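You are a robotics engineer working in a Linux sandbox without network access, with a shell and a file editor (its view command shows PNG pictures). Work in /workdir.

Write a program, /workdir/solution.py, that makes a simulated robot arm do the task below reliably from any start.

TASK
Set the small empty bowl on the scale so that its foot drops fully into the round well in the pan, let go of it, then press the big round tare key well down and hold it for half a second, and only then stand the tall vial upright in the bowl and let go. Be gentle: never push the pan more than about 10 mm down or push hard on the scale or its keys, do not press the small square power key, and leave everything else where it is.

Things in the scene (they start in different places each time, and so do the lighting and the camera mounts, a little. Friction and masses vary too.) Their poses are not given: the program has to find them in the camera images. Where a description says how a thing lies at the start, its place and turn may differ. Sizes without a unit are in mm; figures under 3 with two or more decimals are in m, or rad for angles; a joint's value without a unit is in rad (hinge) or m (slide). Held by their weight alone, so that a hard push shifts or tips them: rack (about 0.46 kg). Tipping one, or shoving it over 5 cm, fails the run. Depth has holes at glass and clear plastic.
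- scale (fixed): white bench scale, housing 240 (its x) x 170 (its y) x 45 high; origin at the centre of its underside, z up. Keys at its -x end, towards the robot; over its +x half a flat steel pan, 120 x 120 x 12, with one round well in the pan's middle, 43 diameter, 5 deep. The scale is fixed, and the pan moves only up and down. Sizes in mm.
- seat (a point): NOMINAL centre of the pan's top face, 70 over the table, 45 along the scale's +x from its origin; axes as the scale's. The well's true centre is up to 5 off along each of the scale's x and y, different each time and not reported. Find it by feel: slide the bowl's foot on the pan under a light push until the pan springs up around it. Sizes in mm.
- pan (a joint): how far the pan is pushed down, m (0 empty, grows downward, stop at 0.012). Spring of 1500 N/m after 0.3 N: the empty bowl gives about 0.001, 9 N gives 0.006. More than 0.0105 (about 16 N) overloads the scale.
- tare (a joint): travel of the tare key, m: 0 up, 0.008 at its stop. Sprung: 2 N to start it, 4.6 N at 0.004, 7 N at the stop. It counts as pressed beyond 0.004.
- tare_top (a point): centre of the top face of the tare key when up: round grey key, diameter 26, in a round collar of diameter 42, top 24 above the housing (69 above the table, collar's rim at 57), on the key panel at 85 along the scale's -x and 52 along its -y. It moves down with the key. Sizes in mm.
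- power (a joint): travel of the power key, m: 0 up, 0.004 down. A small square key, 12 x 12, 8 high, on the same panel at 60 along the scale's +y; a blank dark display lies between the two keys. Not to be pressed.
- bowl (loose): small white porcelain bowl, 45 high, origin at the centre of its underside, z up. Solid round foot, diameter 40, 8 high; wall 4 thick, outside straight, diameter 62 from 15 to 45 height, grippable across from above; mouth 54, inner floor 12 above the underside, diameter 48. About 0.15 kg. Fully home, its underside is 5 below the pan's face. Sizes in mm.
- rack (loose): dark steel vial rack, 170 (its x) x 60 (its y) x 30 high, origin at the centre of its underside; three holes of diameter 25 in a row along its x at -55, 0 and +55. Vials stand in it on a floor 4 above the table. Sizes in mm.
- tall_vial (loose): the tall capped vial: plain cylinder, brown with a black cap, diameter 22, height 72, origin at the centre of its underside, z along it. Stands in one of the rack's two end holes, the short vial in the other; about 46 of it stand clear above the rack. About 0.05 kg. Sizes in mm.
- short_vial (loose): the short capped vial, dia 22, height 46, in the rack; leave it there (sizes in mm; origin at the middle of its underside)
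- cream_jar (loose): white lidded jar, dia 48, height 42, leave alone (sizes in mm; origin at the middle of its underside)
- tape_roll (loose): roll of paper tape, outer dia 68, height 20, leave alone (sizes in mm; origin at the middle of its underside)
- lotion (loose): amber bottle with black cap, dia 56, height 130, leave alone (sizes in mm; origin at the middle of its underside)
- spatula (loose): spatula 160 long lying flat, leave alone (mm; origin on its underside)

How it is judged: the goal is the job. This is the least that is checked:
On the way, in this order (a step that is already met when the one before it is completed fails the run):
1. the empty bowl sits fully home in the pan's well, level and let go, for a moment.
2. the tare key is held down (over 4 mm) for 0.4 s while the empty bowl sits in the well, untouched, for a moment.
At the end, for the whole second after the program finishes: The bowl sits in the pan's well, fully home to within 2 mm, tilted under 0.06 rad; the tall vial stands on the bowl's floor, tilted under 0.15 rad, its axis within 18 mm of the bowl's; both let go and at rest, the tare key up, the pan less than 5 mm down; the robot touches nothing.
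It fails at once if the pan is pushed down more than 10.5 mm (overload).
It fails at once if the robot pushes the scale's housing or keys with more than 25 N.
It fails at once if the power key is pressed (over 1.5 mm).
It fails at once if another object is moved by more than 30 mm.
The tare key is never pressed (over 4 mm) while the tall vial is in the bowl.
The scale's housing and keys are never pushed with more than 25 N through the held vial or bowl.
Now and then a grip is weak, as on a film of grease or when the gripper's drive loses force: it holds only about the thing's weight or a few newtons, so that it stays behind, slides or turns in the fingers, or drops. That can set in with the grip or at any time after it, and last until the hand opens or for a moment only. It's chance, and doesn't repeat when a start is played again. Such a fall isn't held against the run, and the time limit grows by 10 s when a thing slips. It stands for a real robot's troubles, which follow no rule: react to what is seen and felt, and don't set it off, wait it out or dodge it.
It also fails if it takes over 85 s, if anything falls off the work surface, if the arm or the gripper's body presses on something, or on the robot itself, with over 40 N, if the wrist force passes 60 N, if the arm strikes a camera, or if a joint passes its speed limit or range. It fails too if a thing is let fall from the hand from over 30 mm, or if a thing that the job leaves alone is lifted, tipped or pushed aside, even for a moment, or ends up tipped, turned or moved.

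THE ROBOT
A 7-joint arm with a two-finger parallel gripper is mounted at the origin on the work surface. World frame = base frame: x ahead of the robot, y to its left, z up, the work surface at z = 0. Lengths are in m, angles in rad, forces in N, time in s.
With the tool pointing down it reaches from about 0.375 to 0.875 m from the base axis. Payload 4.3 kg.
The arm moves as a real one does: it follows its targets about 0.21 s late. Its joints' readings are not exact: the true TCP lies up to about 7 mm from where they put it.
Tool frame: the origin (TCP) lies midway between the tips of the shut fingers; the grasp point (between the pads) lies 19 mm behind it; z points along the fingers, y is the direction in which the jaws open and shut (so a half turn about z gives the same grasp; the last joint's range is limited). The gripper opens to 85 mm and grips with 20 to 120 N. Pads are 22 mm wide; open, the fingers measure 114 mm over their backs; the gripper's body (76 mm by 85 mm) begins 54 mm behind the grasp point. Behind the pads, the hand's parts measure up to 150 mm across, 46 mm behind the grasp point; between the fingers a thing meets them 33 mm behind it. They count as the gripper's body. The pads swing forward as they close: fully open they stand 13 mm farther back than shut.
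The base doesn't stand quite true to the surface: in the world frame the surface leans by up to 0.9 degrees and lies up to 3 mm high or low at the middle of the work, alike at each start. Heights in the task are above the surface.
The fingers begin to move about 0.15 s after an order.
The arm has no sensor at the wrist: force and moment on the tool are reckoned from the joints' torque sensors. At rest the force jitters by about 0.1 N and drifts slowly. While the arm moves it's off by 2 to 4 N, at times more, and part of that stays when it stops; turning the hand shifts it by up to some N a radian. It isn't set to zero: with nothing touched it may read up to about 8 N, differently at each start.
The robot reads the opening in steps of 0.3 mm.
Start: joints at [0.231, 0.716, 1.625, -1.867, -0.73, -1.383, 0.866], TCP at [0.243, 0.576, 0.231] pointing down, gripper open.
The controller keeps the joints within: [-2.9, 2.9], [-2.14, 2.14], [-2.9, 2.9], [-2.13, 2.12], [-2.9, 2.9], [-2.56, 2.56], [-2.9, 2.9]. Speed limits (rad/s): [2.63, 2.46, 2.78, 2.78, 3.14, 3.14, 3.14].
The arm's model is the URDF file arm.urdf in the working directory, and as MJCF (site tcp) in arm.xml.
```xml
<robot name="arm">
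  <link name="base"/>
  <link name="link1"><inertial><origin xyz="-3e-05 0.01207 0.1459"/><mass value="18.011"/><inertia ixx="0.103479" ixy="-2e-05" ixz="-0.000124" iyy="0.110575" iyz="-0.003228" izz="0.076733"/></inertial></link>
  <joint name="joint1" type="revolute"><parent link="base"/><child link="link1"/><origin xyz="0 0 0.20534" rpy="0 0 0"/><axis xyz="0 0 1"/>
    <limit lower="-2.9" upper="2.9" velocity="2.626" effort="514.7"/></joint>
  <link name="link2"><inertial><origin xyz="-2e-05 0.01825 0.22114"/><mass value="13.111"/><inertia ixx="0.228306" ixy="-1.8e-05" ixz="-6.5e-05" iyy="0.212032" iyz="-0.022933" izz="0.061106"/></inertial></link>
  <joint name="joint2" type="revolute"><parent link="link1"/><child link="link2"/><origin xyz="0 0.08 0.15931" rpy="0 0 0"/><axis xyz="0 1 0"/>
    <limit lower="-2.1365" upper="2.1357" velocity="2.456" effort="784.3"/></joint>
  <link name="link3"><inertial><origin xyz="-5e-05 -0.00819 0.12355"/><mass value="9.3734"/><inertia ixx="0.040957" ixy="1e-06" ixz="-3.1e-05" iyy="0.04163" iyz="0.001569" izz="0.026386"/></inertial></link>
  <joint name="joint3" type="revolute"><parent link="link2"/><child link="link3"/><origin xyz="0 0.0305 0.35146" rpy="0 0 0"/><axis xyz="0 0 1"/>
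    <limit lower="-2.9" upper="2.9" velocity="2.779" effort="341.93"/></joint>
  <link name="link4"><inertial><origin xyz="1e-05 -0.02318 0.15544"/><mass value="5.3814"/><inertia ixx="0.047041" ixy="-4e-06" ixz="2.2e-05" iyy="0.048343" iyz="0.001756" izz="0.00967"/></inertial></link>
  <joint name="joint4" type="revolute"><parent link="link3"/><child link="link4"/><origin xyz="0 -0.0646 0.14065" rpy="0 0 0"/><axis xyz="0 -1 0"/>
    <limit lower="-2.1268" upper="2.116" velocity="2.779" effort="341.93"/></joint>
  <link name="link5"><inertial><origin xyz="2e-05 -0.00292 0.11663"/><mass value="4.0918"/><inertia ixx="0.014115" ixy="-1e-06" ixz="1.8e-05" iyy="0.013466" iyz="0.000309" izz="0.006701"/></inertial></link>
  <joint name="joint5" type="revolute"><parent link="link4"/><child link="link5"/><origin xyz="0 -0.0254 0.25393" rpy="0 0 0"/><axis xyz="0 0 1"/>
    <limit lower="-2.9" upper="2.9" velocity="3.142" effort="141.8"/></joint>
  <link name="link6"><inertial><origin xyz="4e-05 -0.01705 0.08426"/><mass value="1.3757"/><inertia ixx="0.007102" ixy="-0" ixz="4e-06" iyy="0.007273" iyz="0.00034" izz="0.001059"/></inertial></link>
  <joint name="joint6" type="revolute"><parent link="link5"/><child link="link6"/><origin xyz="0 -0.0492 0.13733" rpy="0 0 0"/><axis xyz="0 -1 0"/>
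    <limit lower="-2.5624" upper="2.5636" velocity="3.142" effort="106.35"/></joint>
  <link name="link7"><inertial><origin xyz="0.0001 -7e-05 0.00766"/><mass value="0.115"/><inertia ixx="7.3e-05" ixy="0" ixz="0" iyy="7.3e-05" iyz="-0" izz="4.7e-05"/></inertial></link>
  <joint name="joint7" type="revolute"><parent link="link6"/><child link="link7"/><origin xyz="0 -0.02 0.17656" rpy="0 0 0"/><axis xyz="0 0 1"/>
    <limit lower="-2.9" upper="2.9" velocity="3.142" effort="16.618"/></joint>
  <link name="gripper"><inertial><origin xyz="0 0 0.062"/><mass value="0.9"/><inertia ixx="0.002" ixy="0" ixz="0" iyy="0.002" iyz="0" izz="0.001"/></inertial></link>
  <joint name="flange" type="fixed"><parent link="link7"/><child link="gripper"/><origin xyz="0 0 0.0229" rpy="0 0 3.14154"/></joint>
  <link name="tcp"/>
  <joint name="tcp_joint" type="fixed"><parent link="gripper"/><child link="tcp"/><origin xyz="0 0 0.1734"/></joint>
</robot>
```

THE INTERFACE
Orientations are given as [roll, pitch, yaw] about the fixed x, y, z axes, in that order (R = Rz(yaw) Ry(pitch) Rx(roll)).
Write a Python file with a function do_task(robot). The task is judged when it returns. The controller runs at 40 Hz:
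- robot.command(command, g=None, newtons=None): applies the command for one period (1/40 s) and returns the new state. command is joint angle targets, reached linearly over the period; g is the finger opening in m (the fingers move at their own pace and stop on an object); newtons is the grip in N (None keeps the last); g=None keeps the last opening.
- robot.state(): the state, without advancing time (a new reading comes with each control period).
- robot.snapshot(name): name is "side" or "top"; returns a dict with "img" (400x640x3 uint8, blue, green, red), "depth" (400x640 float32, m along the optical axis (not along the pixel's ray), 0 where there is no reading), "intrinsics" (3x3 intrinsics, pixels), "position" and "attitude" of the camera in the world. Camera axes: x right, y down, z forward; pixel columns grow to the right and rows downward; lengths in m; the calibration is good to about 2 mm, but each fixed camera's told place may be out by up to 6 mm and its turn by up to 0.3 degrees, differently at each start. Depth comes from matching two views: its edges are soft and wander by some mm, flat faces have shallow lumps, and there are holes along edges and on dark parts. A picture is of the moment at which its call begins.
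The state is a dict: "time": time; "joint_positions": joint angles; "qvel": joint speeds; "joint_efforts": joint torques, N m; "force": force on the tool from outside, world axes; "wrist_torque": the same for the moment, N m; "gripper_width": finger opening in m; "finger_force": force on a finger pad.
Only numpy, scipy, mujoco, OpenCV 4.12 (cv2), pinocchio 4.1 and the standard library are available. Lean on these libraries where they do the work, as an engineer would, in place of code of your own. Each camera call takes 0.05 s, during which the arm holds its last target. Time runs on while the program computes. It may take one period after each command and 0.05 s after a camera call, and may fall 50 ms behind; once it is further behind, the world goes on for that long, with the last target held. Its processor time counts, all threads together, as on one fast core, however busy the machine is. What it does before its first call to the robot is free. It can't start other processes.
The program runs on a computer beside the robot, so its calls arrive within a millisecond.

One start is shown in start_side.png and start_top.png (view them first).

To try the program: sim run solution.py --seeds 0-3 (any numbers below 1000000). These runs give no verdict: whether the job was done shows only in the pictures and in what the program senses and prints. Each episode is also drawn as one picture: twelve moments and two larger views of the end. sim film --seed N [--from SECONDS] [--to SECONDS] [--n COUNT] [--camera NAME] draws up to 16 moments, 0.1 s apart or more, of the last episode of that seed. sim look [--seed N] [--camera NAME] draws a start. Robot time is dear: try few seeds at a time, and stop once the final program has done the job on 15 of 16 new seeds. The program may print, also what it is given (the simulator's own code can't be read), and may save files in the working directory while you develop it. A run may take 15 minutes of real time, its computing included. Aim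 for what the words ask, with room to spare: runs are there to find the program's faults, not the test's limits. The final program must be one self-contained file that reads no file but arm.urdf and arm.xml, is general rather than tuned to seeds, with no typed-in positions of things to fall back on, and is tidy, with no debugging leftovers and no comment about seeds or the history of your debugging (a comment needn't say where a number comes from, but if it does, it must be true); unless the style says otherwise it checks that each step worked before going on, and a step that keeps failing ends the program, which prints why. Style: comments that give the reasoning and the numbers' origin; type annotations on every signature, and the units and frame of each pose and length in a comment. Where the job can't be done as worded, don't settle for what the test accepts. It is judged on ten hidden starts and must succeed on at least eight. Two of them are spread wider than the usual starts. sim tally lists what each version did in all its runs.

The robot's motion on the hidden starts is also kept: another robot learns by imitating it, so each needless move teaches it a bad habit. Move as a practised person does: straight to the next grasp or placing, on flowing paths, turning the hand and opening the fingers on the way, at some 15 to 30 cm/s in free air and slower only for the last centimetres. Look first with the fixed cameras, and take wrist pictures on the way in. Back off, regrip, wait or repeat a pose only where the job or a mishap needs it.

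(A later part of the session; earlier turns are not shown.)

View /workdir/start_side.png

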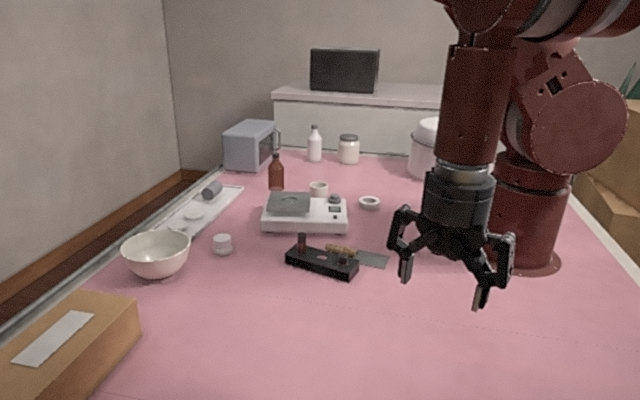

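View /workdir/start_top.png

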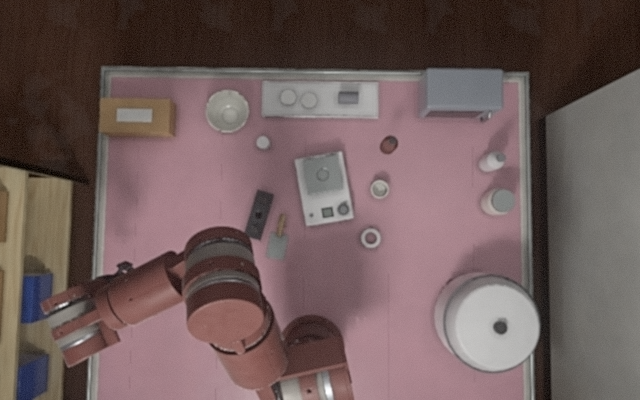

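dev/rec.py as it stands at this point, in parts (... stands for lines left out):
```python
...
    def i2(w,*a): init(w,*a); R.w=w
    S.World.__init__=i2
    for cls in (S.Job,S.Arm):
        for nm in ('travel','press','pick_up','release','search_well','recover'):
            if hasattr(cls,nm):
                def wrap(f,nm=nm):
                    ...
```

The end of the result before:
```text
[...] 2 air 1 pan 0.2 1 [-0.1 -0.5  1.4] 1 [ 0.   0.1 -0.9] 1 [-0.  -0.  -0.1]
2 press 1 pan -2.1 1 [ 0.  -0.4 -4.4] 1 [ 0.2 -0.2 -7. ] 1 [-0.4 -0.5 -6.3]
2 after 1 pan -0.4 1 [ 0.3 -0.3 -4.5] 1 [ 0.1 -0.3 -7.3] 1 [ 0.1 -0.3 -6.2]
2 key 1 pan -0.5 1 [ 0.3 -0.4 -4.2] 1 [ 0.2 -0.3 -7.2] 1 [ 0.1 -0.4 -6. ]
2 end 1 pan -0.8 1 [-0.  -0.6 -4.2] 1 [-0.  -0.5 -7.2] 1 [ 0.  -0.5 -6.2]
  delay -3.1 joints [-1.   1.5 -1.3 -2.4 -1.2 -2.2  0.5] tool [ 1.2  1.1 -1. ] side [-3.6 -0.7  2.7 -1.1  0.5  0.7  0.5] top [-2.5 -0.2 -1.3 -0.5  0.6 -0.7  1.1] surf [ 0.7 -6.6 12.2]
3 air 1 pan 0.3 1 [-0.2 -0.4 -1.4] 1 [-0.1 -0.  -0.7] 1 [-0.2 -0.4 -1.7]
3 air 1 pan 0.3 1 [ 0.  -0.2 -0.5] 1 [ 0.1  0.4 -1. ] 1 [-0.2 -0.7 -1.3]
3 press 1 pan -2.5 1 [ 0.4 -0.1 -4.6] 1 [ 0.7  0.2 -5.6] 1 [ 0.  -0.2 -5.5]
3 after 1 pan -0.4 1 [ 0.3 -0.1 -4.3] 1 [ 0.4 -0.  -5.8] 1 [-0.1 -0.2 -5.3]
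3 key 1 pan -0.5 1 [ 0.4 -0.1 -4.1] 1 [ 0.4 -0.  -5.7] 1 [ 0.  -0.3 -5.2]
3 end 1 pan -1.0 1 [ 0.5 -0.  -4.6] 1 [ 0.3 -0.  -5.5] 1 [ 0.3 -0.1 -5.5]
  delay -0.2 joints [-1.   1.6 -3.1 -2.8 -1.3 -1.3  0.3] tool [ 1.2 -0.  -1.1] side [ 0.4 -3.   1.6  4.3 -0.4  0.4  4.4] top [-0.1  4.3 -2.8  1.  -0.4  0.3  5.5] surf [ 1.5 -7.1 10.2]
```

```bash
cd /workdir; cat > dev/c3.py <<'E'
import sys; sys.path.insert(0,'/workdir')
from common import *
rows=[]
for i in sys.argv[1:]:
    log,shots,ev=pickle.load(open(f'data/r{i}.pkl','rb')); row=[]
    t=np.array([l[2]['time'] for l in log]); F=np.array([l[2]['force'] for l in log]); P=np.array([fk(l[2]['joint_positions'])[1] for l in log])
    for k,(t0,n) in [(k,e) for k,e in enumerate(ev) if e[1]=='press'][:3]:
        m=(t>t0-.1)&(t<ev[k+1][0]); d=(P[m,2][0]-P[m,2])*1000; e=d.argmax()+1
        row.append(plot(d[:e],(F[m]-np.median(F[m][:12],0))[:e].T,W=600,H=250,lim=(-3,8),title=i))
    rows.append(np.hstack(row))
cv2.imwrite('pics/d.png',np.vstack(rows))
E
python dev/c3.py 0 1 2 3
```

View /workdir/pics/d.png

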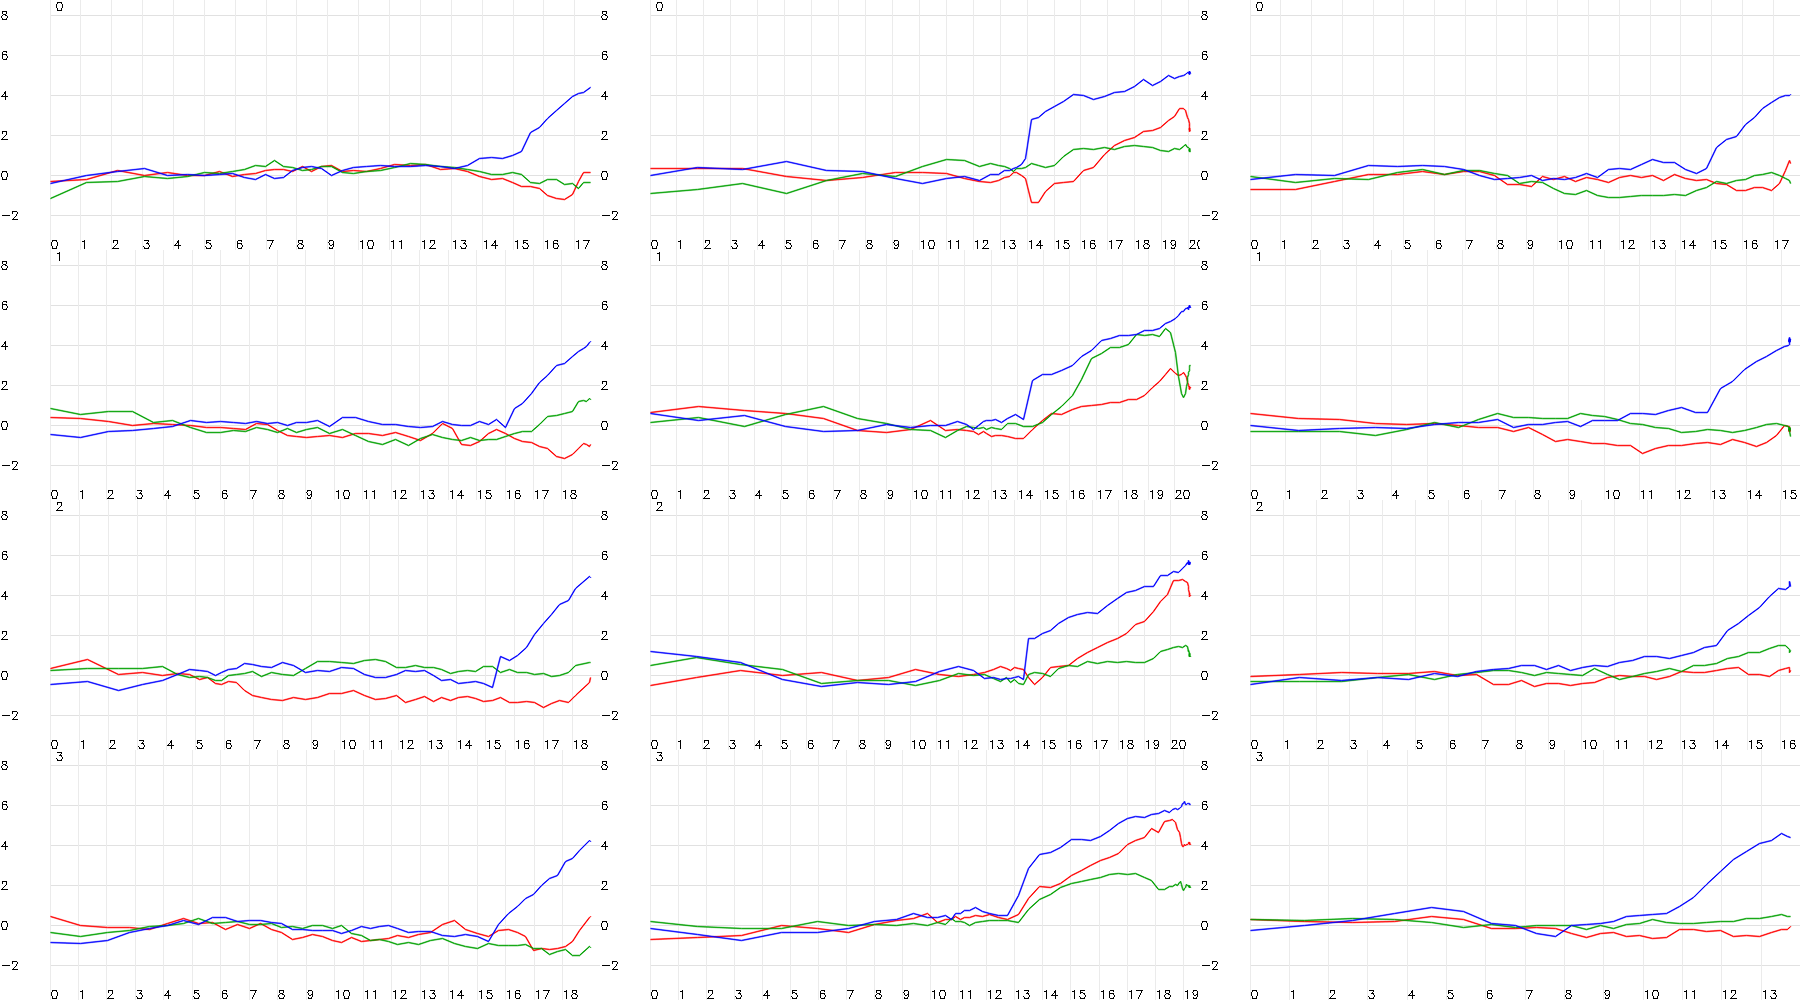

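```bash
cd /workdir; python - <<'E'
s=open('solution.py').read()
s=s.replace("import os\n","").replace("from typing import Any, Callable, NamedTuple, Sequence","from typing import Any, Callable, Iterable, NamedTuple, Sequence")
s=s.replace("pivot = np.array([0.0306, -0.108])","pivot = np.array([0.0306, -0.110])")
s=s.replace("The other sizes were fitted to side pictures of the hand.","The other sizes were fitted to side pictures of the hand and to the felt key.")
s=s.replace("BOWL = np.vstack([ring(0.02, 0.0), ring(0.031, 0.015), ring(0.031, 0.0445)])","# The bowl without its foot, which is lost in shadow or in the well.\nBOWL = np.vstack([ring(0.027, 0.0075), ring(0.031, 0.015), ring(0.031, 0.0445)])")
s=s.replace("BOWL_HEIGHT = 0.045\n","")
s=s.replace('''def ring(radius''','''def swing(source: Array, target: Array) -> Array:
    """The least rotation that takes one direction into another."""
    axis = np.cross(source, target)
    sine = np.linalg.norm(axis)
    return turn(axis * np.arctan2(sine, source @ target) / (sine + 1e-12))


def ring(radius''',1)
s=s.replace("    swing = np.arctan2(link[1], link[0]) - np.arctan2(0.043, 0.0376)\n    knuckle = pivot + turn([0, 0, swing])","    angle = np.arctan2(link[1], link[0]) - np.arctan2(0.043, 0.0376)\n    knuckle = pivot + turn([0, 0, angle])")
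s=s.replace('''            return rotation.T @ r, (p - origin) @ rotation * [1, 0, 1]
''','''            r = rotation.T @ r
            return swing(r[:, 2], r[:, 2] * [1, 0, 1]) @ r, (p - origin) @ rotation * [1, 0, 1]
''')
s=s.replace('''    def observe(self''','''    def attempt(self, view: View, name: str, doubt: Sequence[float], parts: Sequence[Part],
                reach: float, need: float) -> bool:
        """Look for a thing that may have moved by the doubt; change nothing unless it is found."""
        kept = self.cov.copy()
        self.loosen(name, doubt)
        found = self.align(view, name, parts, reach, need)
        if not found:
            self.cov = kept
        return found

    def observe(self''')
s=s.replace('''

CAP = Part(VIAL, dark_edge, above=0.045)  # the vial's black top
''','')
s=s.replace('''    facing: Array | None = None  # only where the outline faces this way, the thing's frame
''','''    facing: Array | None = None  # only where the outline faces this way, the thing's frame


CAP = Part(VIAL, dark_edge, above=0.045)  # the stretch of the vial that shows over rack or bowl
''')
s=s.replace('''    def obstacles(self) -> Array:
        """Points on everything that stands''','''    def support(self, place: Array) -> float:
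        """Height of what is under a place: the pan, the housing or the table."""
        for name, half, height in (("well", [0.06, 0.06], SEAT[2]), ("scale", [0.12, 0.085], 0.045)):
            rotation, origin = self.world.pose(name, self.world.x)
            if (abs((place[:2] - origin[:2]) @ rotation[:2, :2]) < half).all():
                return height
        return 0.0

    def find_bowl_on_scale(self) -> bool:
        """Find the bowl standing on the pan or the housing, where white does not set it off."""
        world = self.world
        rotation, origin = world.pose("scale", world.x)
        points = self.clouds[0][self.pale[0] & (abs(self.clouds[0][..., 2] - 0.09) < 0.04)]
        local = (points - origin) @ rotation
        by_pan = (abs(local[:, :2] - SEAT[:2] - world.x[world.at["well"]][:2]) < 0.068).all(1)
        by_key = np.linalg.norm(local[:, :2] - KEY_TOP[:2], axis=1) < 0.022
        on_scale = (abs(local[:, :2]) < [0.15, 0.115]).all(1)
        points = points[on_scale & (local[:, 2] > np.where(by_pan | by_key, 0.085, 0.062))]
        if len(points) < 40:  # the bowl covers some 250 pixels
            return False
        centre = np.median(points, axis=0)
        world.put("bowl", standing(*centre[:2], z=self.support(centre)), [0.01, 0.01, 0.004, 0.01, 0.01, 1e-4])
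        from_top = world.align(self.top, "bowl", [Part(BOWL, pale_edge)], 4, need=0.4)
        return world.align(self.side, "bowl", [Part(BOWL, pale_edge)], 5, need=0.45) or from_top

    def find_loose_vial(self) -> bool:
        """Find the tall vial in any attitude, by its brown body and black cap.

        The lotion is brown too, but clear, so it has no depth; the arm is too high.
        """
        world, seeds, maps = self.world, [], []
        for view, cloud in zip(self.views, self.clouds):
            high = cv2.dilate(((cloud[..., 2] > 0.2) & (view.depth > 0)).astype(np.uint8), np.ones((7, 7))) > 0
            brown = (view.tableness > 1.35) & (view.grey < 0.62 * view.level) & ~high
            black = (view.tableness < 0.8) & (view.grey < 0.55 * view.level) & ~high
            maps.append([cv2.GaussianBlur(mask.astype(np.float32), (0, 0), 1.5) for mask in (brown, black)])
            count, labels, stats, _ = cv2.connectedComponentsWithStats((brown & (cloud[..., 0] > 0.2)).astype(np.uint8))
            for label in 1 + np.flatnonzero((stats[1:, 4] >= 8) & (stats[1:, 4] < 900)):
                blob = labels == label
                points = cloud[blob & (view.depth > 0)]
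                if len(points) > 0.6 * stats[label, 4] and in_reach(np.median(points, axis=0)):
                    seeds.append(np.median(points, axis=0))
        axes = np.vstack([ring(np.sin(tilt), np.cos(tilt), max(1, round(30 * np.sin(tilt))))
                          for tilt in np.radians([0, 15, 28, 40, 55, 72, 90])])
        stations = np.array([-0.009, 0.006, 0.016, 0.026, 0.036, 0.046, 0.060, 0.067, 0.082])  # along the axis
        wanted = np.array([[-1, 1, 1, 1, 1, 1, -0.5, -0.5, -1], [0, 0, 0, 0, 0, 0, 1.2, 1.2, -0.5]]) / 7.4
        spread = np.arange(-3, 4) * 0.005
        best = 0.22, None, None
        for seed in seeds[:6]:
            middles = seed + lattice(spread, spread, spread[1:-1])
            points = middles[:, None, None] + axes[:, None] * (stations[:, None] - 0.028)
            total = 0.0
            for view, (brown, black) in zip(self.views, maps):
                pixels = world.project(view, (np.eye(3), 0 * UP), points)[0]
                total += (pick(brown, pixels) @ wanted[0] + pick(black, pixels) @ wanted[1]) / 2
            i, j = np.unravel_index(total.argmax(), total.shape)
            if total[i, j] > best[0]:
                best = total[i, j], middles[i] - 0.028 * axes[j], axes[j]
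        _, base, axis = best
        if base is None:
            return False
        # Standing or lying on something level, its height and tilt follow from that.
        middle = base + axis * VIAL_HEIGHT / 2
        level, doubt = self.support(middle), [0.006, 0.006, 0.004, 0.15, 0.15, 0.15]
        if axis[2] < 0.35 and abs(middle[2] - level - 0.011) < 0.012:
            axis = axis * [1, 1, 0] / np.linalg.norm(axis[:2])
            base = np.r_[middle[:2], level + 0.011] - axis * VIAL_HEIGHT / 2
            doubt = [0.006, 0.006, 0.0005, 0.005, 0.005, 0.15]
        world.put("vial", lambda _: (swing(UP, axis), base), doubt)
        for view in self.views:
            world.align(view, "vial", [Part(VIAL, dark_edge)], 3, need=0.35)
        return True

    def obstacles(self) -> Array:
        """Points on everything that stands''')
a=s.index("def swivel(")
b=s.index("def ease(")
s=s[:a]+'''def swivel(pose: Pose) -> float:
    """Joint 3 for working at a TCP pose: the elbow up, and leaning over when the wrist
    (0.37 m behind the TCP) is near the base, because that unbends joint 4."""
    wrist = pose[1] - 0.37 * pose[0][:, 2]
    return float(np.interp(np.hypot(*wrist[:2]), [0.38, 0.52], [-0.7, -0.15]))


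def crowding(pose: Pose, opening: float, obstacles: Array) -> int:
    """How many obstacle points come within some 7 mm of the hand in this pose."""
    near = obstacles[np.linalg.norm(obstacles[:, :2] - pose[1][:2], axis=1) < 0.25]
    columns = np.vstack([near * [1, 1, share] for share in (1.0, 0.75, 0.5)])  # things reach down to the table
    local = (columns - pose[1]) @ pose[0]
    beside, along, back = abs(local[:, 0]), abs(local[:, 1]), -local[:, 2]
    tips = (beside < 0.018) & (abs(along - opening / 2 - 0.007) < 0.015) & (back > 0.002) & (back < 0.05)
    links = (beside < 0.024) & (along < opening / 4 + 0.061) & (back > 0.05) & (back < 0.12)
    body = (np.hypot(beside, along) < 0.055) & (back > 0.068)
    return int((tips | links | body).sum())


'''+s[b:]
s=s.replace("+ min(0.04, 0.2 * span)","+ min(0.05, 0.28 * span)")
s=s.replace('''def time_path(points: Array, turning: Array, end_speed: float) -> Array:
    """The time at each point, within the limits of speed and acceleration.

    turning is the joint travel (rad) on each stretch that is not due to the TCP's moving.
    """''','''def time_path(points: Array, joint_travel: Array, end_speed: float) -> Array:
    """The time (s) at each point, within the limits of speed and acceleration.

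    joint_travel is that of the busiest joint on each stretch, rad.
    """''').replace("1.4 * lengths / (turning + 1e-9)","JOINT_SPEED * lengths / (joint_travel + 1e-9)")
s=s.replace("JOINT_STEP = np.array([2.63, 2.46, 2.78, 2.78, 3.14, 3.14, 3.14]) * 0.7 * PERIOD","JOINT_SPEED = 1.6  # rad/s, two thirds of the slowest joint's limit")
s=s.replace("(JOINT_STEP * periods)","(1.25 * JOINT_SPEED * PERIOD * periods)")
a=s.index("class Arm:")
s=s[:a]+'''class Route(NamedTuple):
    """A timed path that the joints can follow."""

    goal: PoseOf
    points: Array
    turned: Array  # at each point, the share of the hand's and the elbow's turning that is done
    times: Array  # s
    elbow: float  # joint 3 at the end


class Touch(NamedTuple):
    """What was felt of a spring."""

    height: float  # of the TCP at first touch, m
    free_force: Array  # the reading with nothing touched, base frame, N


class Arm:
    """Moves the true TCP, as well as the filter knows it."""

    def __init__(self, robot: Any, world: World) -> None:
        self.robot, self.world = robot, world
        self.state = robot.state()
        self.q = np.array(self.state["joint_positions"], float)
        # The estimate that the arm steers by.  It follows the filter's only in free air,
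        # and gradually, so that a new picture never jerks the hand.
        self.x = world.x.copy()
        self.target = world.tool(self.q, self.x)
        self.opening: float | None = None
        self.grip: float | None = None
        self.heights: list[float] = []  # of the TCP, each period
        self.forces: list[Array] = []

    def actual(self) -> Array:
        """Where the TCP is now."""
        return self.world.tool(self.state["joint_positions"], self.x)[1]

    def force(self) -> Array:
        """The force on the tool over the last three periods (base frame)."""
        return np.mean(self.forces[-3:], axis=0)

    def solve(self, q: Array, pose: Pose, elbow: float, rounds: int) -> Array:
        """Joints near q that reach the pose with joint 3 at elbow (damped Newton steps)."""
        q, free = q.copy(), [0, 1, 3, 4, 5, 6]
        q[2] = elbow
        to_base = self.world.surface(self.x)[0]
        for _ in range(rounds):
            rotation, position = self.world.tool(q, self.x)
            jacobian = self.world.kinematics.jacobian()[:, free]
            error = np.r_[to_base @ (pose[1] - position), to_base @ turn_vector(pose[0] @ rotation.T)]
            q[free] += jacobian.T @ np.linalg.solve(jacobian @ jacobian.T + 1e-5 * np.eye(6), error)
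        return q

    def step(self, pose: Pose | None = None, elbow: float | None = None, periods: int = 1) -> None:
        """One control period towards the pose, or holding the last one.  periods is the
        number of periods' worth of motion that the step may make up for."""
        if pose is not None:
            q = self.solve(self.q, pose, self.q[2] if elbow is None else elbow, 2)
            if (abs(q) > JOINT_RANGE).any():
                raise Failure(f"a joint would pass its range on the way to {pose[1].round(3)}")
            self.q += (q - self.q) / max(1.0, abs(q - self.q).max() / (1.25 * JOINT_SPEED * PERIOD * periods))
            self.target = pose
        self.state = self.robot.command(self.q, self.opening, self.grip)
        self.heights.append(self.actual()[2])
        self.forces.append(np.array(self.state["force"]))

    def go(self, position: Array) -> None:
        """One period towards a near position, without turning."""
        self.step((self.target[0], position))

    def hold(self, seconds: float) -> None:
        """Keep the target."""
        for _ in range(round(seconds / PERIOD)):
            self.step()

    def arrive(self, tolerance: float) -> None:
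        """Wait out the arm's lag until the TCP is within the tolerance (m) of its target."""
        for _ in range(24):
            if np.linalg.norm(self.actual() - self.target[1]) < tolerance:
                return
            self.step()

    def plan(self, goal: PoseOf, elbow: float, obstacles: Array, rise: float, fall: float, hang: float,
             end_speed: float) -> Route | None:
        """The route from the present target to the goal, if the joints can follow it."""
        start, end = self.target, goal(self.x)
        points, turned = lay_path(start[1], end[1], rise, fall, hang, obstacles, (self.q[2], elbow))
        rotation = turn_vector(end[0] @ start[0].T)
        checked = np.unique(np.r_[0:len(points):3, len(points) - 1])
        joints = [self.q]
        for i in checked[1:]:
            pose = turn(turned[i] * rotation) @ start[0], points[i]
            joints.append(self.solve(joints[-1], pose, self.q[2] + turned[i] * (elbow - self.q[2]), 1))
            # A jump means that the arm is passing a singular posture, or cannot reach.
            if (abs(joints[-1]) > JOINT_RANGE - 0.02).any() or abs(joints[-1] - joints[-2]).max() > 0.45:
                return None
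        travel = np.repeat(abs(np.diff(joints, axis=0)).max(1) / np.diff(checked), np.diff(checked))
        return Route(goal, points, turned, time_path(points, travel, end_speed), elbow)

    def travel(self, goals: Iterable[PoseOf], obstacles: Array, *, rise: float, fall: float, hang: float = 0.0,
               end_speed: float = 0.0, opening: float | None = None, look: Callable[[], None] | None = None,
               watch: Callable[[], None] | None = None) -> None:
        """One flowing move to the first goal that can be reached, following it as the estimate improves.

        The hand turns and takes the opening while it crosses over.  look is called a few times
        on the way in, watch every period.  A force from below on the last stretch ends the move.
        """
        world = self.world
        self.x = world.x.copy()
        self.target = start = world.tool(self.q, self.x)
        routes = (self.plan(goal, swivel(goal(self.x)) + lean, obstacles, rise, fall, hang, end_speed)
                  for goal in goals for lean in (0.0, -0.5, 0.5))
        route = next((route for route in routes if route), None)
        if route is None:
            raise Failure("the arm cannot reach the next place")
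        times, first_elbow = route.times, self.q[2]
        risen = times[np.argmax(route.turned > 0)]
        due = [t for t in times[-1] - np.array([2.6, 1.7, 1.1, 0.6, 0.25]) if t > risen + 0.25] if look else []
        # The joint offsets explain most, not all, of how the arm's error changes from place to place.
        world.loosen("tool", np.full(3, 0.0015 * np.linalg.norm(route.points[-1] - start[1]) ** 0.5))

        now, periods = 0.0, 1
        while now < times[-1]:
            now += periods * PERIOD
            looking = bool(due) and now >= due[0]
            # A picture holds the target for two periods: lead by one before and catch up after.
            t = now + looking * PERIOD
            self.x += 0.25 * (world.x - self.x)
            rotation, position = route.goal(self.x)
            share = np.interp(t, times, route.turned)
            point = np.array([np.interp(t, times, axis) for axis in route.points.T]) + position - route.points[-1]
            if opening is not None and t >= risen:
                self.opening = opening
            self.step((turn(share * turn_vector(rotation @ start[0].T)) @ start[0], point),
                      first_elbow + share * (route.elbow - first_elbow), periods + looking)
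            periods = 1
            if watch:
                watch()
            # Motion alone moves the reading by up to some 3 N.
            if np.linalg.norm(point[:2] - position[:2]) < 1e-4 < fall and now > risen + 0.5 \\
                    and self.forces[-1][2] - np.median(self.forces[-16:-2], axis=0)[2] > 4.5:
                self.go(self.actual())
                return
            if looking:
                due.pop(0)
                look()
                periods = 3

    def press(self, spring: tuple[float, float], depth: float, lowest: float,
              watch: Callable[[], None] | None = None) -> Touch | None:
        """Go on down until a spring (N to start it, N/m) is pushed in by depth (m).

        Returns None if nothing is met above the TCP height lowest.  The force's zero wanders,
        so zero and touch are fitted together to the last 12 mm of the way down.
        """
        first, touch = max(0, len(self.heights) - 16), None
        for _ in range(300):
            heights, forces = np.array(self.heights[first:]), np.array(self.forces[first:])
            recent = heights < heights[-1] + 0.012
            recent[-10:] = True
            heights, forces = heights[recent], forces[recent]
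            candidates = heights[-1] + np.arange(0.0001, 0.008, 0.0001)
            pushed = candidates[:, None] - heights
            misfits = (forces[:, 2] - (pushed > 0) * (spring[0] + spring[1] * pushed)).var(1)
            best = misfits.argmin()
            free = np.median(forces[pushed[best] <= 0] if (pushed[best] <= 0).sum() > 2 else forces[:3], axis=0)
            push = forces[-1, 2] - free[2]
            touch = Touch(candidates[best], free) if push > 1.7 and misfits[best] < 0.7 * forces[:, 2].var() else None
            if push > 10:  # more than any spring here should give: back off
                self.go(self.actual() + 0.002 * UP)
                return Touch(candidates[best], free)
            bottom = max(lowest, touch.height - depth) if touch else lowest
            self.go(np.r_[self.target[1][:2], max(bottom, self.target[1][2] - FEEL_SPEED * PERIOD)])
            if watch:
                watch()
            if heights[-1] < bottom + 0.0006:
                break
        return touch


# ---------------------------------------------------------------------------------------------
# The job

PAN_SPRING = 0.3, 1500.0  # N to start it, N/m
KEY_SPRING = 2.0, 625.0  # 2 N to start it, 7 N at 8 mm
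SEATING_PUSH = 0.003  # m of pan travel, 4.8 N
HOME = -0.0028  # m: a bowl's underside lower than this under the pan's face is in the 5 mm well
KEY_TRAVEL = 0.0064  # m: well past the 4 mm that count, short of the hard stop at 8 mm
TRIES = 4


class Grasp(NamedTuple):
    """How a thing is taken."""

    diameter: float  # m
    height: float  # of the TCP over the standing thing's underside, m
    opening: float  # on the way in, m
    newtons: float
    fall: float  # straight way in, m
    rise: float  # straight way out, m


# The pads cover the bowl's straight wall.  The vial is taken by its top 29 mm, which leaves the
# fingertips 17 mm over the rack and 10 mm over the bowl's rim, and drawn out of its 26 mm hole.
GRASPS = {"bowl": Grasp(0.062, 0.009, 0.085, 30.0, 0.045, 0.015), "vial": Grasp(0.022, 0.043, 0.05, 25.0, 0.04, 0.035)}
BEARING_CHANGES = (0.0, 0.25, -0.25, 0.5, -0.5, 0.8, -0.8, 1.1, -1.1, 1.4)  # rad, the preferred first


class WeakGrip(Mishap):
    """The grip gave way before the thing had really left its place."""


def spiral(sight: Array) -> Array:
    """Offsets (m), one a period, for sliding the foot over the pan.

    The turns are less than the well's 3 mm of play apart, and drawn out along the side
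    camera's line of sight, where the estimate is least sure.
    """
    along = sight * [1, 1, 0] / np.linalg.norm(sight[:2])
    angle = np.linspace(0, 8 * np.pi, 800)[:, None]
    points = angle / (2 * np.pi) * (0.0026 * np.cos(angle) * along + 0.0019 * np.sin(angle) * np.cross(UP, along))
    length = np.r_[0, np.cumsum(np.linalg.norm(np.diff(points, axis=0), axis=1))]
    stations = np.arange(0, length[-1], 0.009 * PERIOD)
    return np.transpose([np.interp(stations, length, axis) for axis in points.T])


class Job:
    """The three steps, each checked before the next."""

    def __init__(self, robot: Any) -> None:
        self.robot = robot
        self.world = world = World(Kinematics())
        world.reading = robot.state()
        side, top = View("side", robot.snapshot("side")), View("top", robot.snapshot("top"))
        for view in (top, side):
            fit_surface(world, view)
        self.table_colours = {"top": top.table_colour, "side": side.table_colour}
        self.viewpoint = side.position
        find_scale(world, top, side)
        survey = Survey(world, top, side)
        if not survey.find_bowl():
            raise Failure("the bowl is not in the pictures")
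        if not survey.find_rack():
            raise Failure("the rack is not in the pictures")
        world.align_hand(side, 14)
        # What stays put: all that the top camera sees, and the rack, which the arm may hide.
        points = survey.obstacles()
        for name, radius in (("bowl", 0.04), ("vial", 0.02)):
            points = points[np.linalg.norm(points[:, :2] - world.where(name)[:2], axis=1) > radius]
        rotation, origin = world.pose("rack", world.x)
        rack = lattice(np.linspace(-0.08, 0.08, 17), [-0.025, 0.0, 0.025], [0.03])
        self.scenery = np.vstack([points, rack @ rotation.T + origin])
        self.arm = Arm(robot, world)
        self.picked_from: Pose = np.eye(3), 0 * UP  # the pose of the thing last taken
        self.lift_off = 0.0  # the TCP's height when the fingers closed on it
        self.slid = 0.0  # how far it has been seen to slide down in them, m

    def obstacles(self, but: str | None = None) -> Array:
        """Points on top of everything, but for the held thing and the one named."""
        points = [self.scenery]
        for name, corners in (("bowl", BOWL), ("vial", VIAL)):
            if name not in (self.world.held, but):
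                rotation, origin = self.world.pose(name, self.world.x)
                points.append(corners @ rotation.T + origin)
        return np.vstack(points)

    # Looking.

    def view(self, name: str = "side") -> View:
        """A new picture, with the filter told where the joints were at that moment."""
        self.world.reading = self.robot.state()
        return View(name, self.robot.snapshot(name), self.table_colours[name])

    def look_at_hand(self) -> None:
        """Refine the arm's error, and see whether the held thing has slid down in the fingers."""
        world, view = self.world, self.view()
        world.align_hand(view)
        name = world.held
        if name is None:
            return
        kept, before = (world.x.copy(), world.cov.copy()), world.where(name)
        rotation, position = world.own(name, world.x)
        world.put(name, lambda _: (rotation, position), [0.0005, 0.0005, 0.01, 1e-4, 1e-4, 1e-4])
        part = Part(BOWL, pale_edge) if name == "bowl" else Part(VIAL[VIAL[:, 2] < 0.01], dark_edge, facing=-UP)
        found = world.align(view, name, [part], 9, need=0.6)
        slide = before[2] - world.where(name)[2]
        world.x, world.cov = kept
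        if found and slide > 0.004:  # less than that, the gap left for feeling takes up
            self.slid += slide
            world.x[world.at[name]][:3] -= slide * world.hand(world.x)[0][2]

    def bowl_level(self, view: View) -> float | None:
        """Height (m) of the bowl's underside over the pan's face, if both can be made out."""
        world = self.world
        if (world.attempt(view, "well", [0.0, 0.0, 0.003], [Part(PAN, dark_edge)], 2.5, 0.3)
                and world.attempt(view, "bowl", [0.001, 0.0, 0.005, 0.0, 0.0, 0.0], [Part(BOWL, pale_edge)], 4, 0.45)):
            return world.where("bowl")[2] - world.where("well")[2]
        return None

    def bowl_is_home(self) -> bool:
        """Whether the estimate has the bowl in the well."""
        offset = self.world.where("bowl") - self.world.where("well")
        return offset[2] < HOME and np.linalg.norm(offset[:2]) < 0.005

    def vial_is_standing(self) -> bool:
        """Whether the estimate has the vial upright on the bowl's floor.  It cannot lean a little:
        past 0.3 rad it topples to the wall, at some 0.6 rad."""
        rotation, position = self.world.pose("vial", self.world.x)
        cap = position + 0.06 * rotation[:, 2] - self.world.where("bowl")
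        return rotation[2, 2] > np.cos(0.3) and np.linalg.norm(cap[:2]) < 0.016 and abs(cap[2] - 0.072) < 0.006

    def find_again(self, name: str) -> None:
        """After a mishap, open the fingers and find out where the thing is."""
        world, arm = self.world, self.arm
        world.reading = arm.state
        was_held = world.held == name
        world.let_go()
        arm.opening = GRASPS[name].opening
        rotation, position = arm.target
        if was_held and np.linalg.norm(arm.actual()[:2] - self.picked_from[1][:2]) < 0.03:
            # Most likely it stayed behind, which the side camera can tell from here.
            arm.hold(0.3)
            world.put(name, lambda _: self.picked_from, [0.002, 0.002, 0.0005, 0.005, 0.005, 1e-4])
            part = Part(BOWL, pale_edge, above=0.02) if name == "bowl" else CAP
            if self.picked_from[0][2, 2] > 0.99 and world.align(self.view(), name, [part], 2.5, need=0.6):
                return
        # The arm hides what is under it: swing it half a radian aside, away from the side camera if it can.
        bearing = np.arctan2(position[1], position[0])
        bearing += -0.55 if bearing > -0.4 else 0.55
        aside = np.array([0.56 * np.cos(bearing), 0.56 * np.sin(bearing), 0.22])
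        jaws = np.arctan2(rotation[1, 1], rotation[0, 1])
        arm.travel([lambda _, yaw=yaw: (hand_down(yaw), aside) for yaw in (jaws, 0.0, 0.8, -0.8, np.pi)],
                   self.obstacles(but=name), rise=0.04, fall=0.0)
        arm.arrive(0.01)
        last = None
        for _ in range(8):  # until it is seen twice in the same place, so is not rolling
            survey = Survey(world, self.view("top"), self.view())
            found = survey.find_loose_vial() if name == "vial" else survey.find_bowl_on_scale() or survey.find_bowl()
            if found and last is not None and np.linalg.norm(world.where(name) - last) < 0.004:
                return
            last = world.where(name) if found else None
            arm.hold(0.1)
        raise Failure(f"the {name} is not to be seen at rest in a pose that it could be taken in")

    # Handling.

    def grasps(self, name: str) -> list[PoseOf]:
        """Poses of the hand for taking the thing, the best first."""
        world, grasp = self.world, GRASPS[name]
        rotation, position = world.pose(name, world.x)
        axis, options = rotation[:, 2], []  # each option: cost, the hand's rotation, TCP from a point of the axis
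        tilt = np.arccos(min(1.0, axis[2]))
        if tilt < 0.25:
            # With the jaws square to the side camera's line of sight, it measures best along them,
            # the one direction in which an error would shove the thing.
            station, sight = grasp.height, position - self.viewpoint
            for change in BEARING_CHANGES:
                options.append((8 * abs(change), hand_down(np.arctan2(sight[0], -sight[1]) + change), 0 * UP))
        else:
            # A fallen vial, taken near its cap.  The hand leans towards the cap by part of the tilt, so as
            # to lean less when it stands the vial up.  The pads' lowest corner stays 3.5 mm over what it lies on.
            station, jaws = 0.058, np.cross(UP, axis) / np.sin(tilt)
            for lean in (0.55, 0.3, 0.0):
                hand = turn(lean * jaws) @ hand_down(np.arctan2(jaws[1], jaws[0]))
                reach = (0.0075 - 0.011 * np.sin(lean)) / np.cos(lean) + 0.01 * axis[2]
                options.append((8 * (0.55 - lean), hand, reach * hand[:, 2]))
        obstacles, ranked = self.obstacles(but=name), []
        for cost, hand, offset in options:
            cost += crowding((hand, position + station * axis + offset), grasp.opening, obstacles)
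            for twin in (hand, hand * [-1, -1, 1]):  # a half turn gives the same grasp
                ranked.append((cost + 4 * np.linalg.norm(turn_vector(twin @ self.arm.target[0].T)), twin, offset))

        def goal(hand: Array, offset: Array) -> PoseOf:
            return lambda x: (hand, world.pose(name, x)[1] + station * world.pose(name, x)[0][:, 2] + offset)

        return [goal(hand, offset) for _, hand, offset in sorted(ranked, key=lambda option: option[0])]

    def placings(self, height: float) -> list[PoseOf]:
        """Poses of the hand that hold the thing upright at a height (m) over the well's mouth, the best first."""
        world, now = self.world, self.arm.target[0]
        name, obstacles = world.held, self.obstacles()
        upright = swing(now @ world.own(name, world.x)[0][:, 2], UP) @ now

        def goal(hand: Array) -> PoseOf:
            return lambda x: (hand, world.pose("well", x)[1] + height * UP - hand @ world.own(name, x)[1])

        def cost(goal: PoseOf) -> float:
            pose = goal(world.x)
            return crowding(pose, GRASPS[name].diameter, obstacles) + 30 * np.linalg.norm(turn_vector(pose[0] @ now.T))

        return sorted((goal(turn([0, 0, yaw]) @ upright) for yaw in np.arange(12) * np.pi / 6), key=cost)

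    def close_on(self, name: str) -> None:
        """Close the fingers and check by their opening and force that they have the thing."""
        world, arm, grasp = self.world, self.arm, GRASPS[name]
        arm.opening, arm.grip = 0.0, grasp.newtons
        for _ in range(40):
            arm.step()
            width = arm.state["gripper_width"]
            if width < grasp.diameter + 0.004 and arm.state["finger_force"] > grasp.newtons / 2:
                break
            # The pads swing forward as they squeeze: rise a little with them, not to press the thing down.
            if width < grasp.diameter + 0.024 and arm.target[1][2] < arm.actual()[2] + 0.001:
                arm.target = arm.target[0], arm.target[1] + 0.00025 * UP
                arm.q = arm.solve(arm.q, arm.target, arm.q[2], 1)
            if width < grasp.diameter - 0.005:
                break
        if abs(width - grasp.diameter) > 0.004:
            raise Mishap(f"the fingers closed to {width * 1000:.0f} mm on the {name}")
        world.reading = arm.state
        rotation, position = world.pose(name, world.x)
        self.picked_from, self.lift_off, self.slid = (rotation, position.copy()), arm.actual()[2], 0.0
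        world.grasp(name)

    def mind_grip(self) -> None:
        """The fingers close further as soon as the thing leaves them."""
        name = self.world.held
        if self.arm.state["gripper_width"] < GRASPS[name].diameter - 0.005:
            raise Mishap(f"the {name} slipped out of the fingers")

    def mind_lift(self) -> None:
        """As mind_grip; and a weak grip is best renewed while the thing is still at its place."""
        self.mind_grip()
        name, position = self.world.held, self.arm.actual()
        at_place = position[2] < self.lift_off + 0.008 and np.linalg.norm(position - self.picked_from[1]) < 0.07
        if at_place and self.arm.state["finger_force"] < GRASPS[name].newtons / 3:
            raise WeakGrip(f"the grip on the {name} is weak")

    def fetch(self, name: str, height: float, fall: float) -> None:
        """Take the thing and bring it, still sinking slowly, to a height (m) over the well's mouth."""
        world, arm, grasp = self.world, self.arm, GRASPS[name]
        rise = 0.0 if arm.target[1][2] > 0.2 else 0.012
        arm.travel(self.grasps(name), self.obstacles(), rise=rise, fall=grasp.fall, opening=grasp.opening,
                   look=self.look_at_hand)
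        grasp_pose = arm.target
        for _ in range(TRIES):
            arm.arrive(0.003)  # the fingers start late enough for the rest
            self.close_on(name)
            hang = max(grasp.height, np.linalg.norm(world.own(name, world.x)[1]))
            try:
                arm.travel(self.placings(height), self.obstacles(), rise=grasp.rise, fall=fall, hang=hang,
                           end_speed=FEEL_SPEED, look=self.look_at_hand, watch=self.mind_lift)
                return
            except WeakGrip as trouble:
                print(f"{trouble}: taking it again")
                arm.opening = grasp.diameter + 0.016
                arm.go(arm.actual())
                arm.hold(0.15)
                for position in np.linspace(arm.target[1], grasp_pose[1], 6):
                    arm.go(position)
                world.reading = arm.state
                world.let_go()
                world.put(name, lambda _: self.picked_from, [0.001, 0.001, 0.0005, 0.005, 0.005, 1e-4])
        raise Failure(f"the grip on the {name} stays weak")

    def release(self, touch: Touch) -> None:
        """Ease the pan up to about where the thing's weight will keep it, and open the fingers."""
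        world, arm, grasp = self.world, self.arm, GRASPS[self.world.held]
        arm.opening = grasp.opening
        arm.go(np.r_[arm.target[1][:2], touch.height - 0.001])
        for _ in range(30):
            arm.step()
            if arm.state["gripper_width"] > grasp.diameter + 0.003:
                world.reading = arm.state
                world.let_go()
                return
        raise Failure("the fingers do not open")

    # The steps.

    def feel_for_well(self, touch: Touch) -> Touch:
        """Slide the foot over the pan under a light push until the pan springs up around it."""
        arm = self.arm
        centre, on_pan = arm.target[1].copy(), touch.height
        arm.hold(0.1)
        pushed = arm.force()[2] - touch.free_force[2]
        for offset in spiral(centre - self.viewpoint):
            arm.go(centre + offset)
            self.mind_grip()
            force = arm.force() - touch.free_force
            if force[2] > pushed - 2.5 and np.linalg.norm(force[:2]) < 8:
                continue
            arm.go(arm.actual())
            arm.hold(0.2)
            touch = arm.press(PAN_SPRING, SEATING_PUSH, on_pan - WELL_DEPTH - 0.004, self.mind_grip) or touch
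            level = self.bowl_level(self.view())
            if (touch.height - on_pan if level is None else level) < HOME:
                return touch
        raise Mishap("the bowl's foot did not find the well")

    def seat_bowl(self) -> None:
        """Take the bowl, put its foot into the well and let go."""
        world, arm = self.world, self.arm
        self.fetch("bowl", 0.003, 0.012)
        on_pan = self.height_for(0.0)
        touch = arm.press(PAN_SPRING, SEATING_PUSH, on_pan - self.slid - WELL_DEPTH - 0.006, self.mind_grip)
        if touch is None:
            raise Mishap("the pan was not felt under the bowl")
        level = self.bowl_level(self.view())
        print("seat", (touch.height - on_pan) * 1000, level and level * 1000)
        if (touch.height - on_pan if level is None else level) > HOME:
            touch = self.feel_for_well(touch)
        self.release(touch)

    def height_for(self, height: float) -> float:
        """The TCP's height that has the held thing's underside this high (m) over the well's mouth."""
        world, arm = self.world, self.arm
        return world.pose("well", arm.x)[1][2] + height - (arm.target[0] @ world.own(world.held, arm.x)[1])[2]

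    def check_seat(self) -> None:
        """On the way to the key: look at the hand, and at the bowl now that it stands free."""
        view = self.view()
        self.world.align_hand(view)
        level = self.bowl_level(view)
        print("level", level and level * 1000)
        if level is not None and level > HOME:
            raise Mishap("the bowl is not fully in the well")

    def press_tare(self) -> None:
        """Press the key with the shut fingers and hold it."""
        world, arm = self.world, self.arm
        jaws = np.arctan2(arm.target[0][1, 1], arm.target[0][0, 1])

        def over_key(x: Array, yaw: float) -> Pose:
            rotation, origin = world.pose("scale", x)
            return hand_down(yaw), origin + rotation @ KEY_TOP + 0.003 * UP

        for _ in range(TRIES):
            arm.travel([lambda x, yaw=jaws + change: over_key(x, yaw) for change in BEARING_CHANGES], self.obstacles(),
                       rise=0.035, fall=0.012, end_speed=FEEL_SPEED, opening=0.0, look=self.check_seat)
            top = over_key(arm.x, 0.0)[1][2] - 0.003
            # The lowest height keeps the fingertips off the collar, which is 12 mm under the key's top.
            touch = arm.press(KEY_SPRING, KEY_TRAVEL, top - 0.010)
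            arm.hold(0.1)
            print("key", touch and (touch.height - top) * 1000, touch and (touch.height - arm.actual()[2]) * 1000, touch and arm.force() - touch.free_force)
            if touch and touch.height - arm.actual()[2] > 0.005 and arm.force()[2] - touch.free_force[2] > 3.5:
                arm.hold(0.35)  # with the lag in leaving, over half a second at full depth
                return
            print("the tare key was not felt to go down: pressing again")
        raise Failure("the tare key does not go down")

    def stand_vial(self) -> None:
        """Take the vial, stand it in the middle of the bowl, let go and lift the hand clear."""
        world, arm = self.world, self.arm
        floor = BOWL_FLOOR - WELL_DEPTH
        self.fetch("vial", floor + 0.004, 0.038)
        on_floor = self.height_for(floor)
        touch = arm.press(PAN_SPRING, 0.0015, on_floor - self.slid - 0.007, self.mind_grip)
        print("vial", touch and (touch.height - on_floor) * 1000, self.slid)
        if touch is None:
            raise Mishap("the bowl's floor was not felt under the vial")
        self.release(touch)
        rotation, position = arm.target
        arm.travel([lambda _: (rotation, position + 0.06 * UP)], self.obstacles(), rise=0.03, fall=0.0)
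        arm.arrive(0.003)
        view = self.view()
        if not (world.attempt(view, "vial", [0.002, 0.002, 0.002, 0.0, 0.0, 0.0], [CAP], 3, 0.4) and self.vial_is_standing()):
            raise Mishap("the vial is not seen to stand in the bowl")

    def run(self) -> None:
        """The bowl and the key go together: the key counts only with the bowl home."""
        seated = False
        for _ in range(TRIES):
            try:
                if not seated:
                    self.seat_bowl()
                self.press_tare()
                break
            except Mishap as trouble:
                print(f"{trouble}: looking for it")
                self.find_again("bowl")
                seated = self.bowl_is_home()
        else:
            raise Failure("the bowl could not be seated")
        for _ in range(TRIES):
            try:
                self.stand_vial()
                return
            except Mishap as trouble:
                print(f"{trouble}: looking for it")
                self.find_again("vial")
                if self.vial_is_standing():
                    return
        raise Failure("the vial could not be stood in the bowl")


def do_task(robot: Any) -> None:
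    """Do the job, or print why it had to stop."""
    try:
        job = Job(robot)
        job.run()
        print("Done: the bowl is in the well, the scale is tared and the vial stands in the bowl.")
    except Failure as reason:
        print(f"Stopped: {reason}")
'''
open('solution.py','w').write(s)
E
sed -i "s/'pick_up','release','search_well','recover'/'close_on','release','feel_for_well','find_again'/" dev/rec.py
dev/go.sh dev/rec.py --seeds 4-7; python dev/show.py 4 5 6 7
```

View /workdir/pics/d.png

```text
seed 4: stopped at 23.82 s: the force at the wrist passed 60 N (23.82 s, 0.32 s of it while the program computed)
  {'wrist_N': 90.3, 'joint_speed': 0.55}
    the grip on the bowl is weak: taking it again
    seat -5.141953727269902 -4.046967511104907
    level -4.126883600199319
    level -4.209763546611859
    key 0.38934215541237827 6.23772350594623 [3.56853557 0.36307206 5.82054332]
    vial 0.6913967219840944 0.0
    the vial is not seen to stand in the bowl: looking for it
seed 5: ran (19.17 s, 0.2 s of it while the program computed)
  {'wrist_N': 26.23, 'joint_speed': 0.42}
    seat -4.089503536065117 -5.274721121830445
    level -4.238753354065233
    level -4.060265530271931
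    key 0.05530199980099959 6.281973965694868 [4.89731915 3.75944016 4.61058243]
    vial -1.2149388756591133 0.0
    Done: the bowl is in the well, the scale is tared and the vial stands in the bowl.
seed 6: ran (19.95 s, 0.17 s of it while the program computed)
  {'wrist_N': 20.26, 'joint_speed': 0.42}
    seat -3.851702234326848 -6.86689342328127
    level -4.407494076466456
    level -4.910866301146746
    key 1.2676822781798047 6.2485586278768075 [4.46858193 3.56070615 6.33401922]
    the grip on the vial is weak: taking it again
    vial -0.7457545104290614 0.0
    Done: the bowl is in the well, the scale is tared and the vial stands in the bowl.
seed 7: stopped at 30.35 s: the program stopped with an error, or used up its computing time (30.35 s, 0.85 s of it while the program computed)
  {'wrist_N': 21.97, 'joint_speed': 0.56}
    Traceback (most recent call last):
      File "/workdir/dev/rec.py", line 28, in do_task
        pickle.dump((R.log,R.shots,R.events),open('/workdir/data/r_%s.pkl'%key,'wb'))
        ~~~~~~~~~~~^^^^^^^^^^^^^^^^^^^^^^^^^^^^^^^^^^^^^^^^^^^^^^^^^^^^^^^^^^^^^^^^^^
    OSError: [Errno 27] File too large
    seat -4.10312446184799 -5.045023773176324
    level -3.5655236947246816
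    level -3.069588639330753
    key 2.860399440106423 6.307438110671041 [ 2.26965251 -2.66379546  5.82000868]
    vial -13.089938803807794 0.01274237867701869
    the vial is not seen to stand in the bowl: looking for it
    the vial slipped out of the fingers: looking for it
    Stopped: the vial is not to be seen at rest in a pose that it could be taken in
seed 4 drawn, picture: /workdir/pics/film_22_4.png
seed 5 drawn, picture: /workdir/pics/film_22_5.png
seed 6 drawn, picture: /workdir/pics/film_22_6.png
seed 7 drawn, picture: /workdir/pics/film_22_7.png
4 run
Traceback (most recent call last):
  File "/workdir/dev/show.py", line 6, in <module>
    log,shots,ev=pickle.load(open(f'data/r{i}.pkl','rb'))
                             ~~~~^^^^^^^^^^^^^^^^^^^^^^^
FileNotFoundError: [Errno 2] No such file or directory: 'data/r4.pkl'
```

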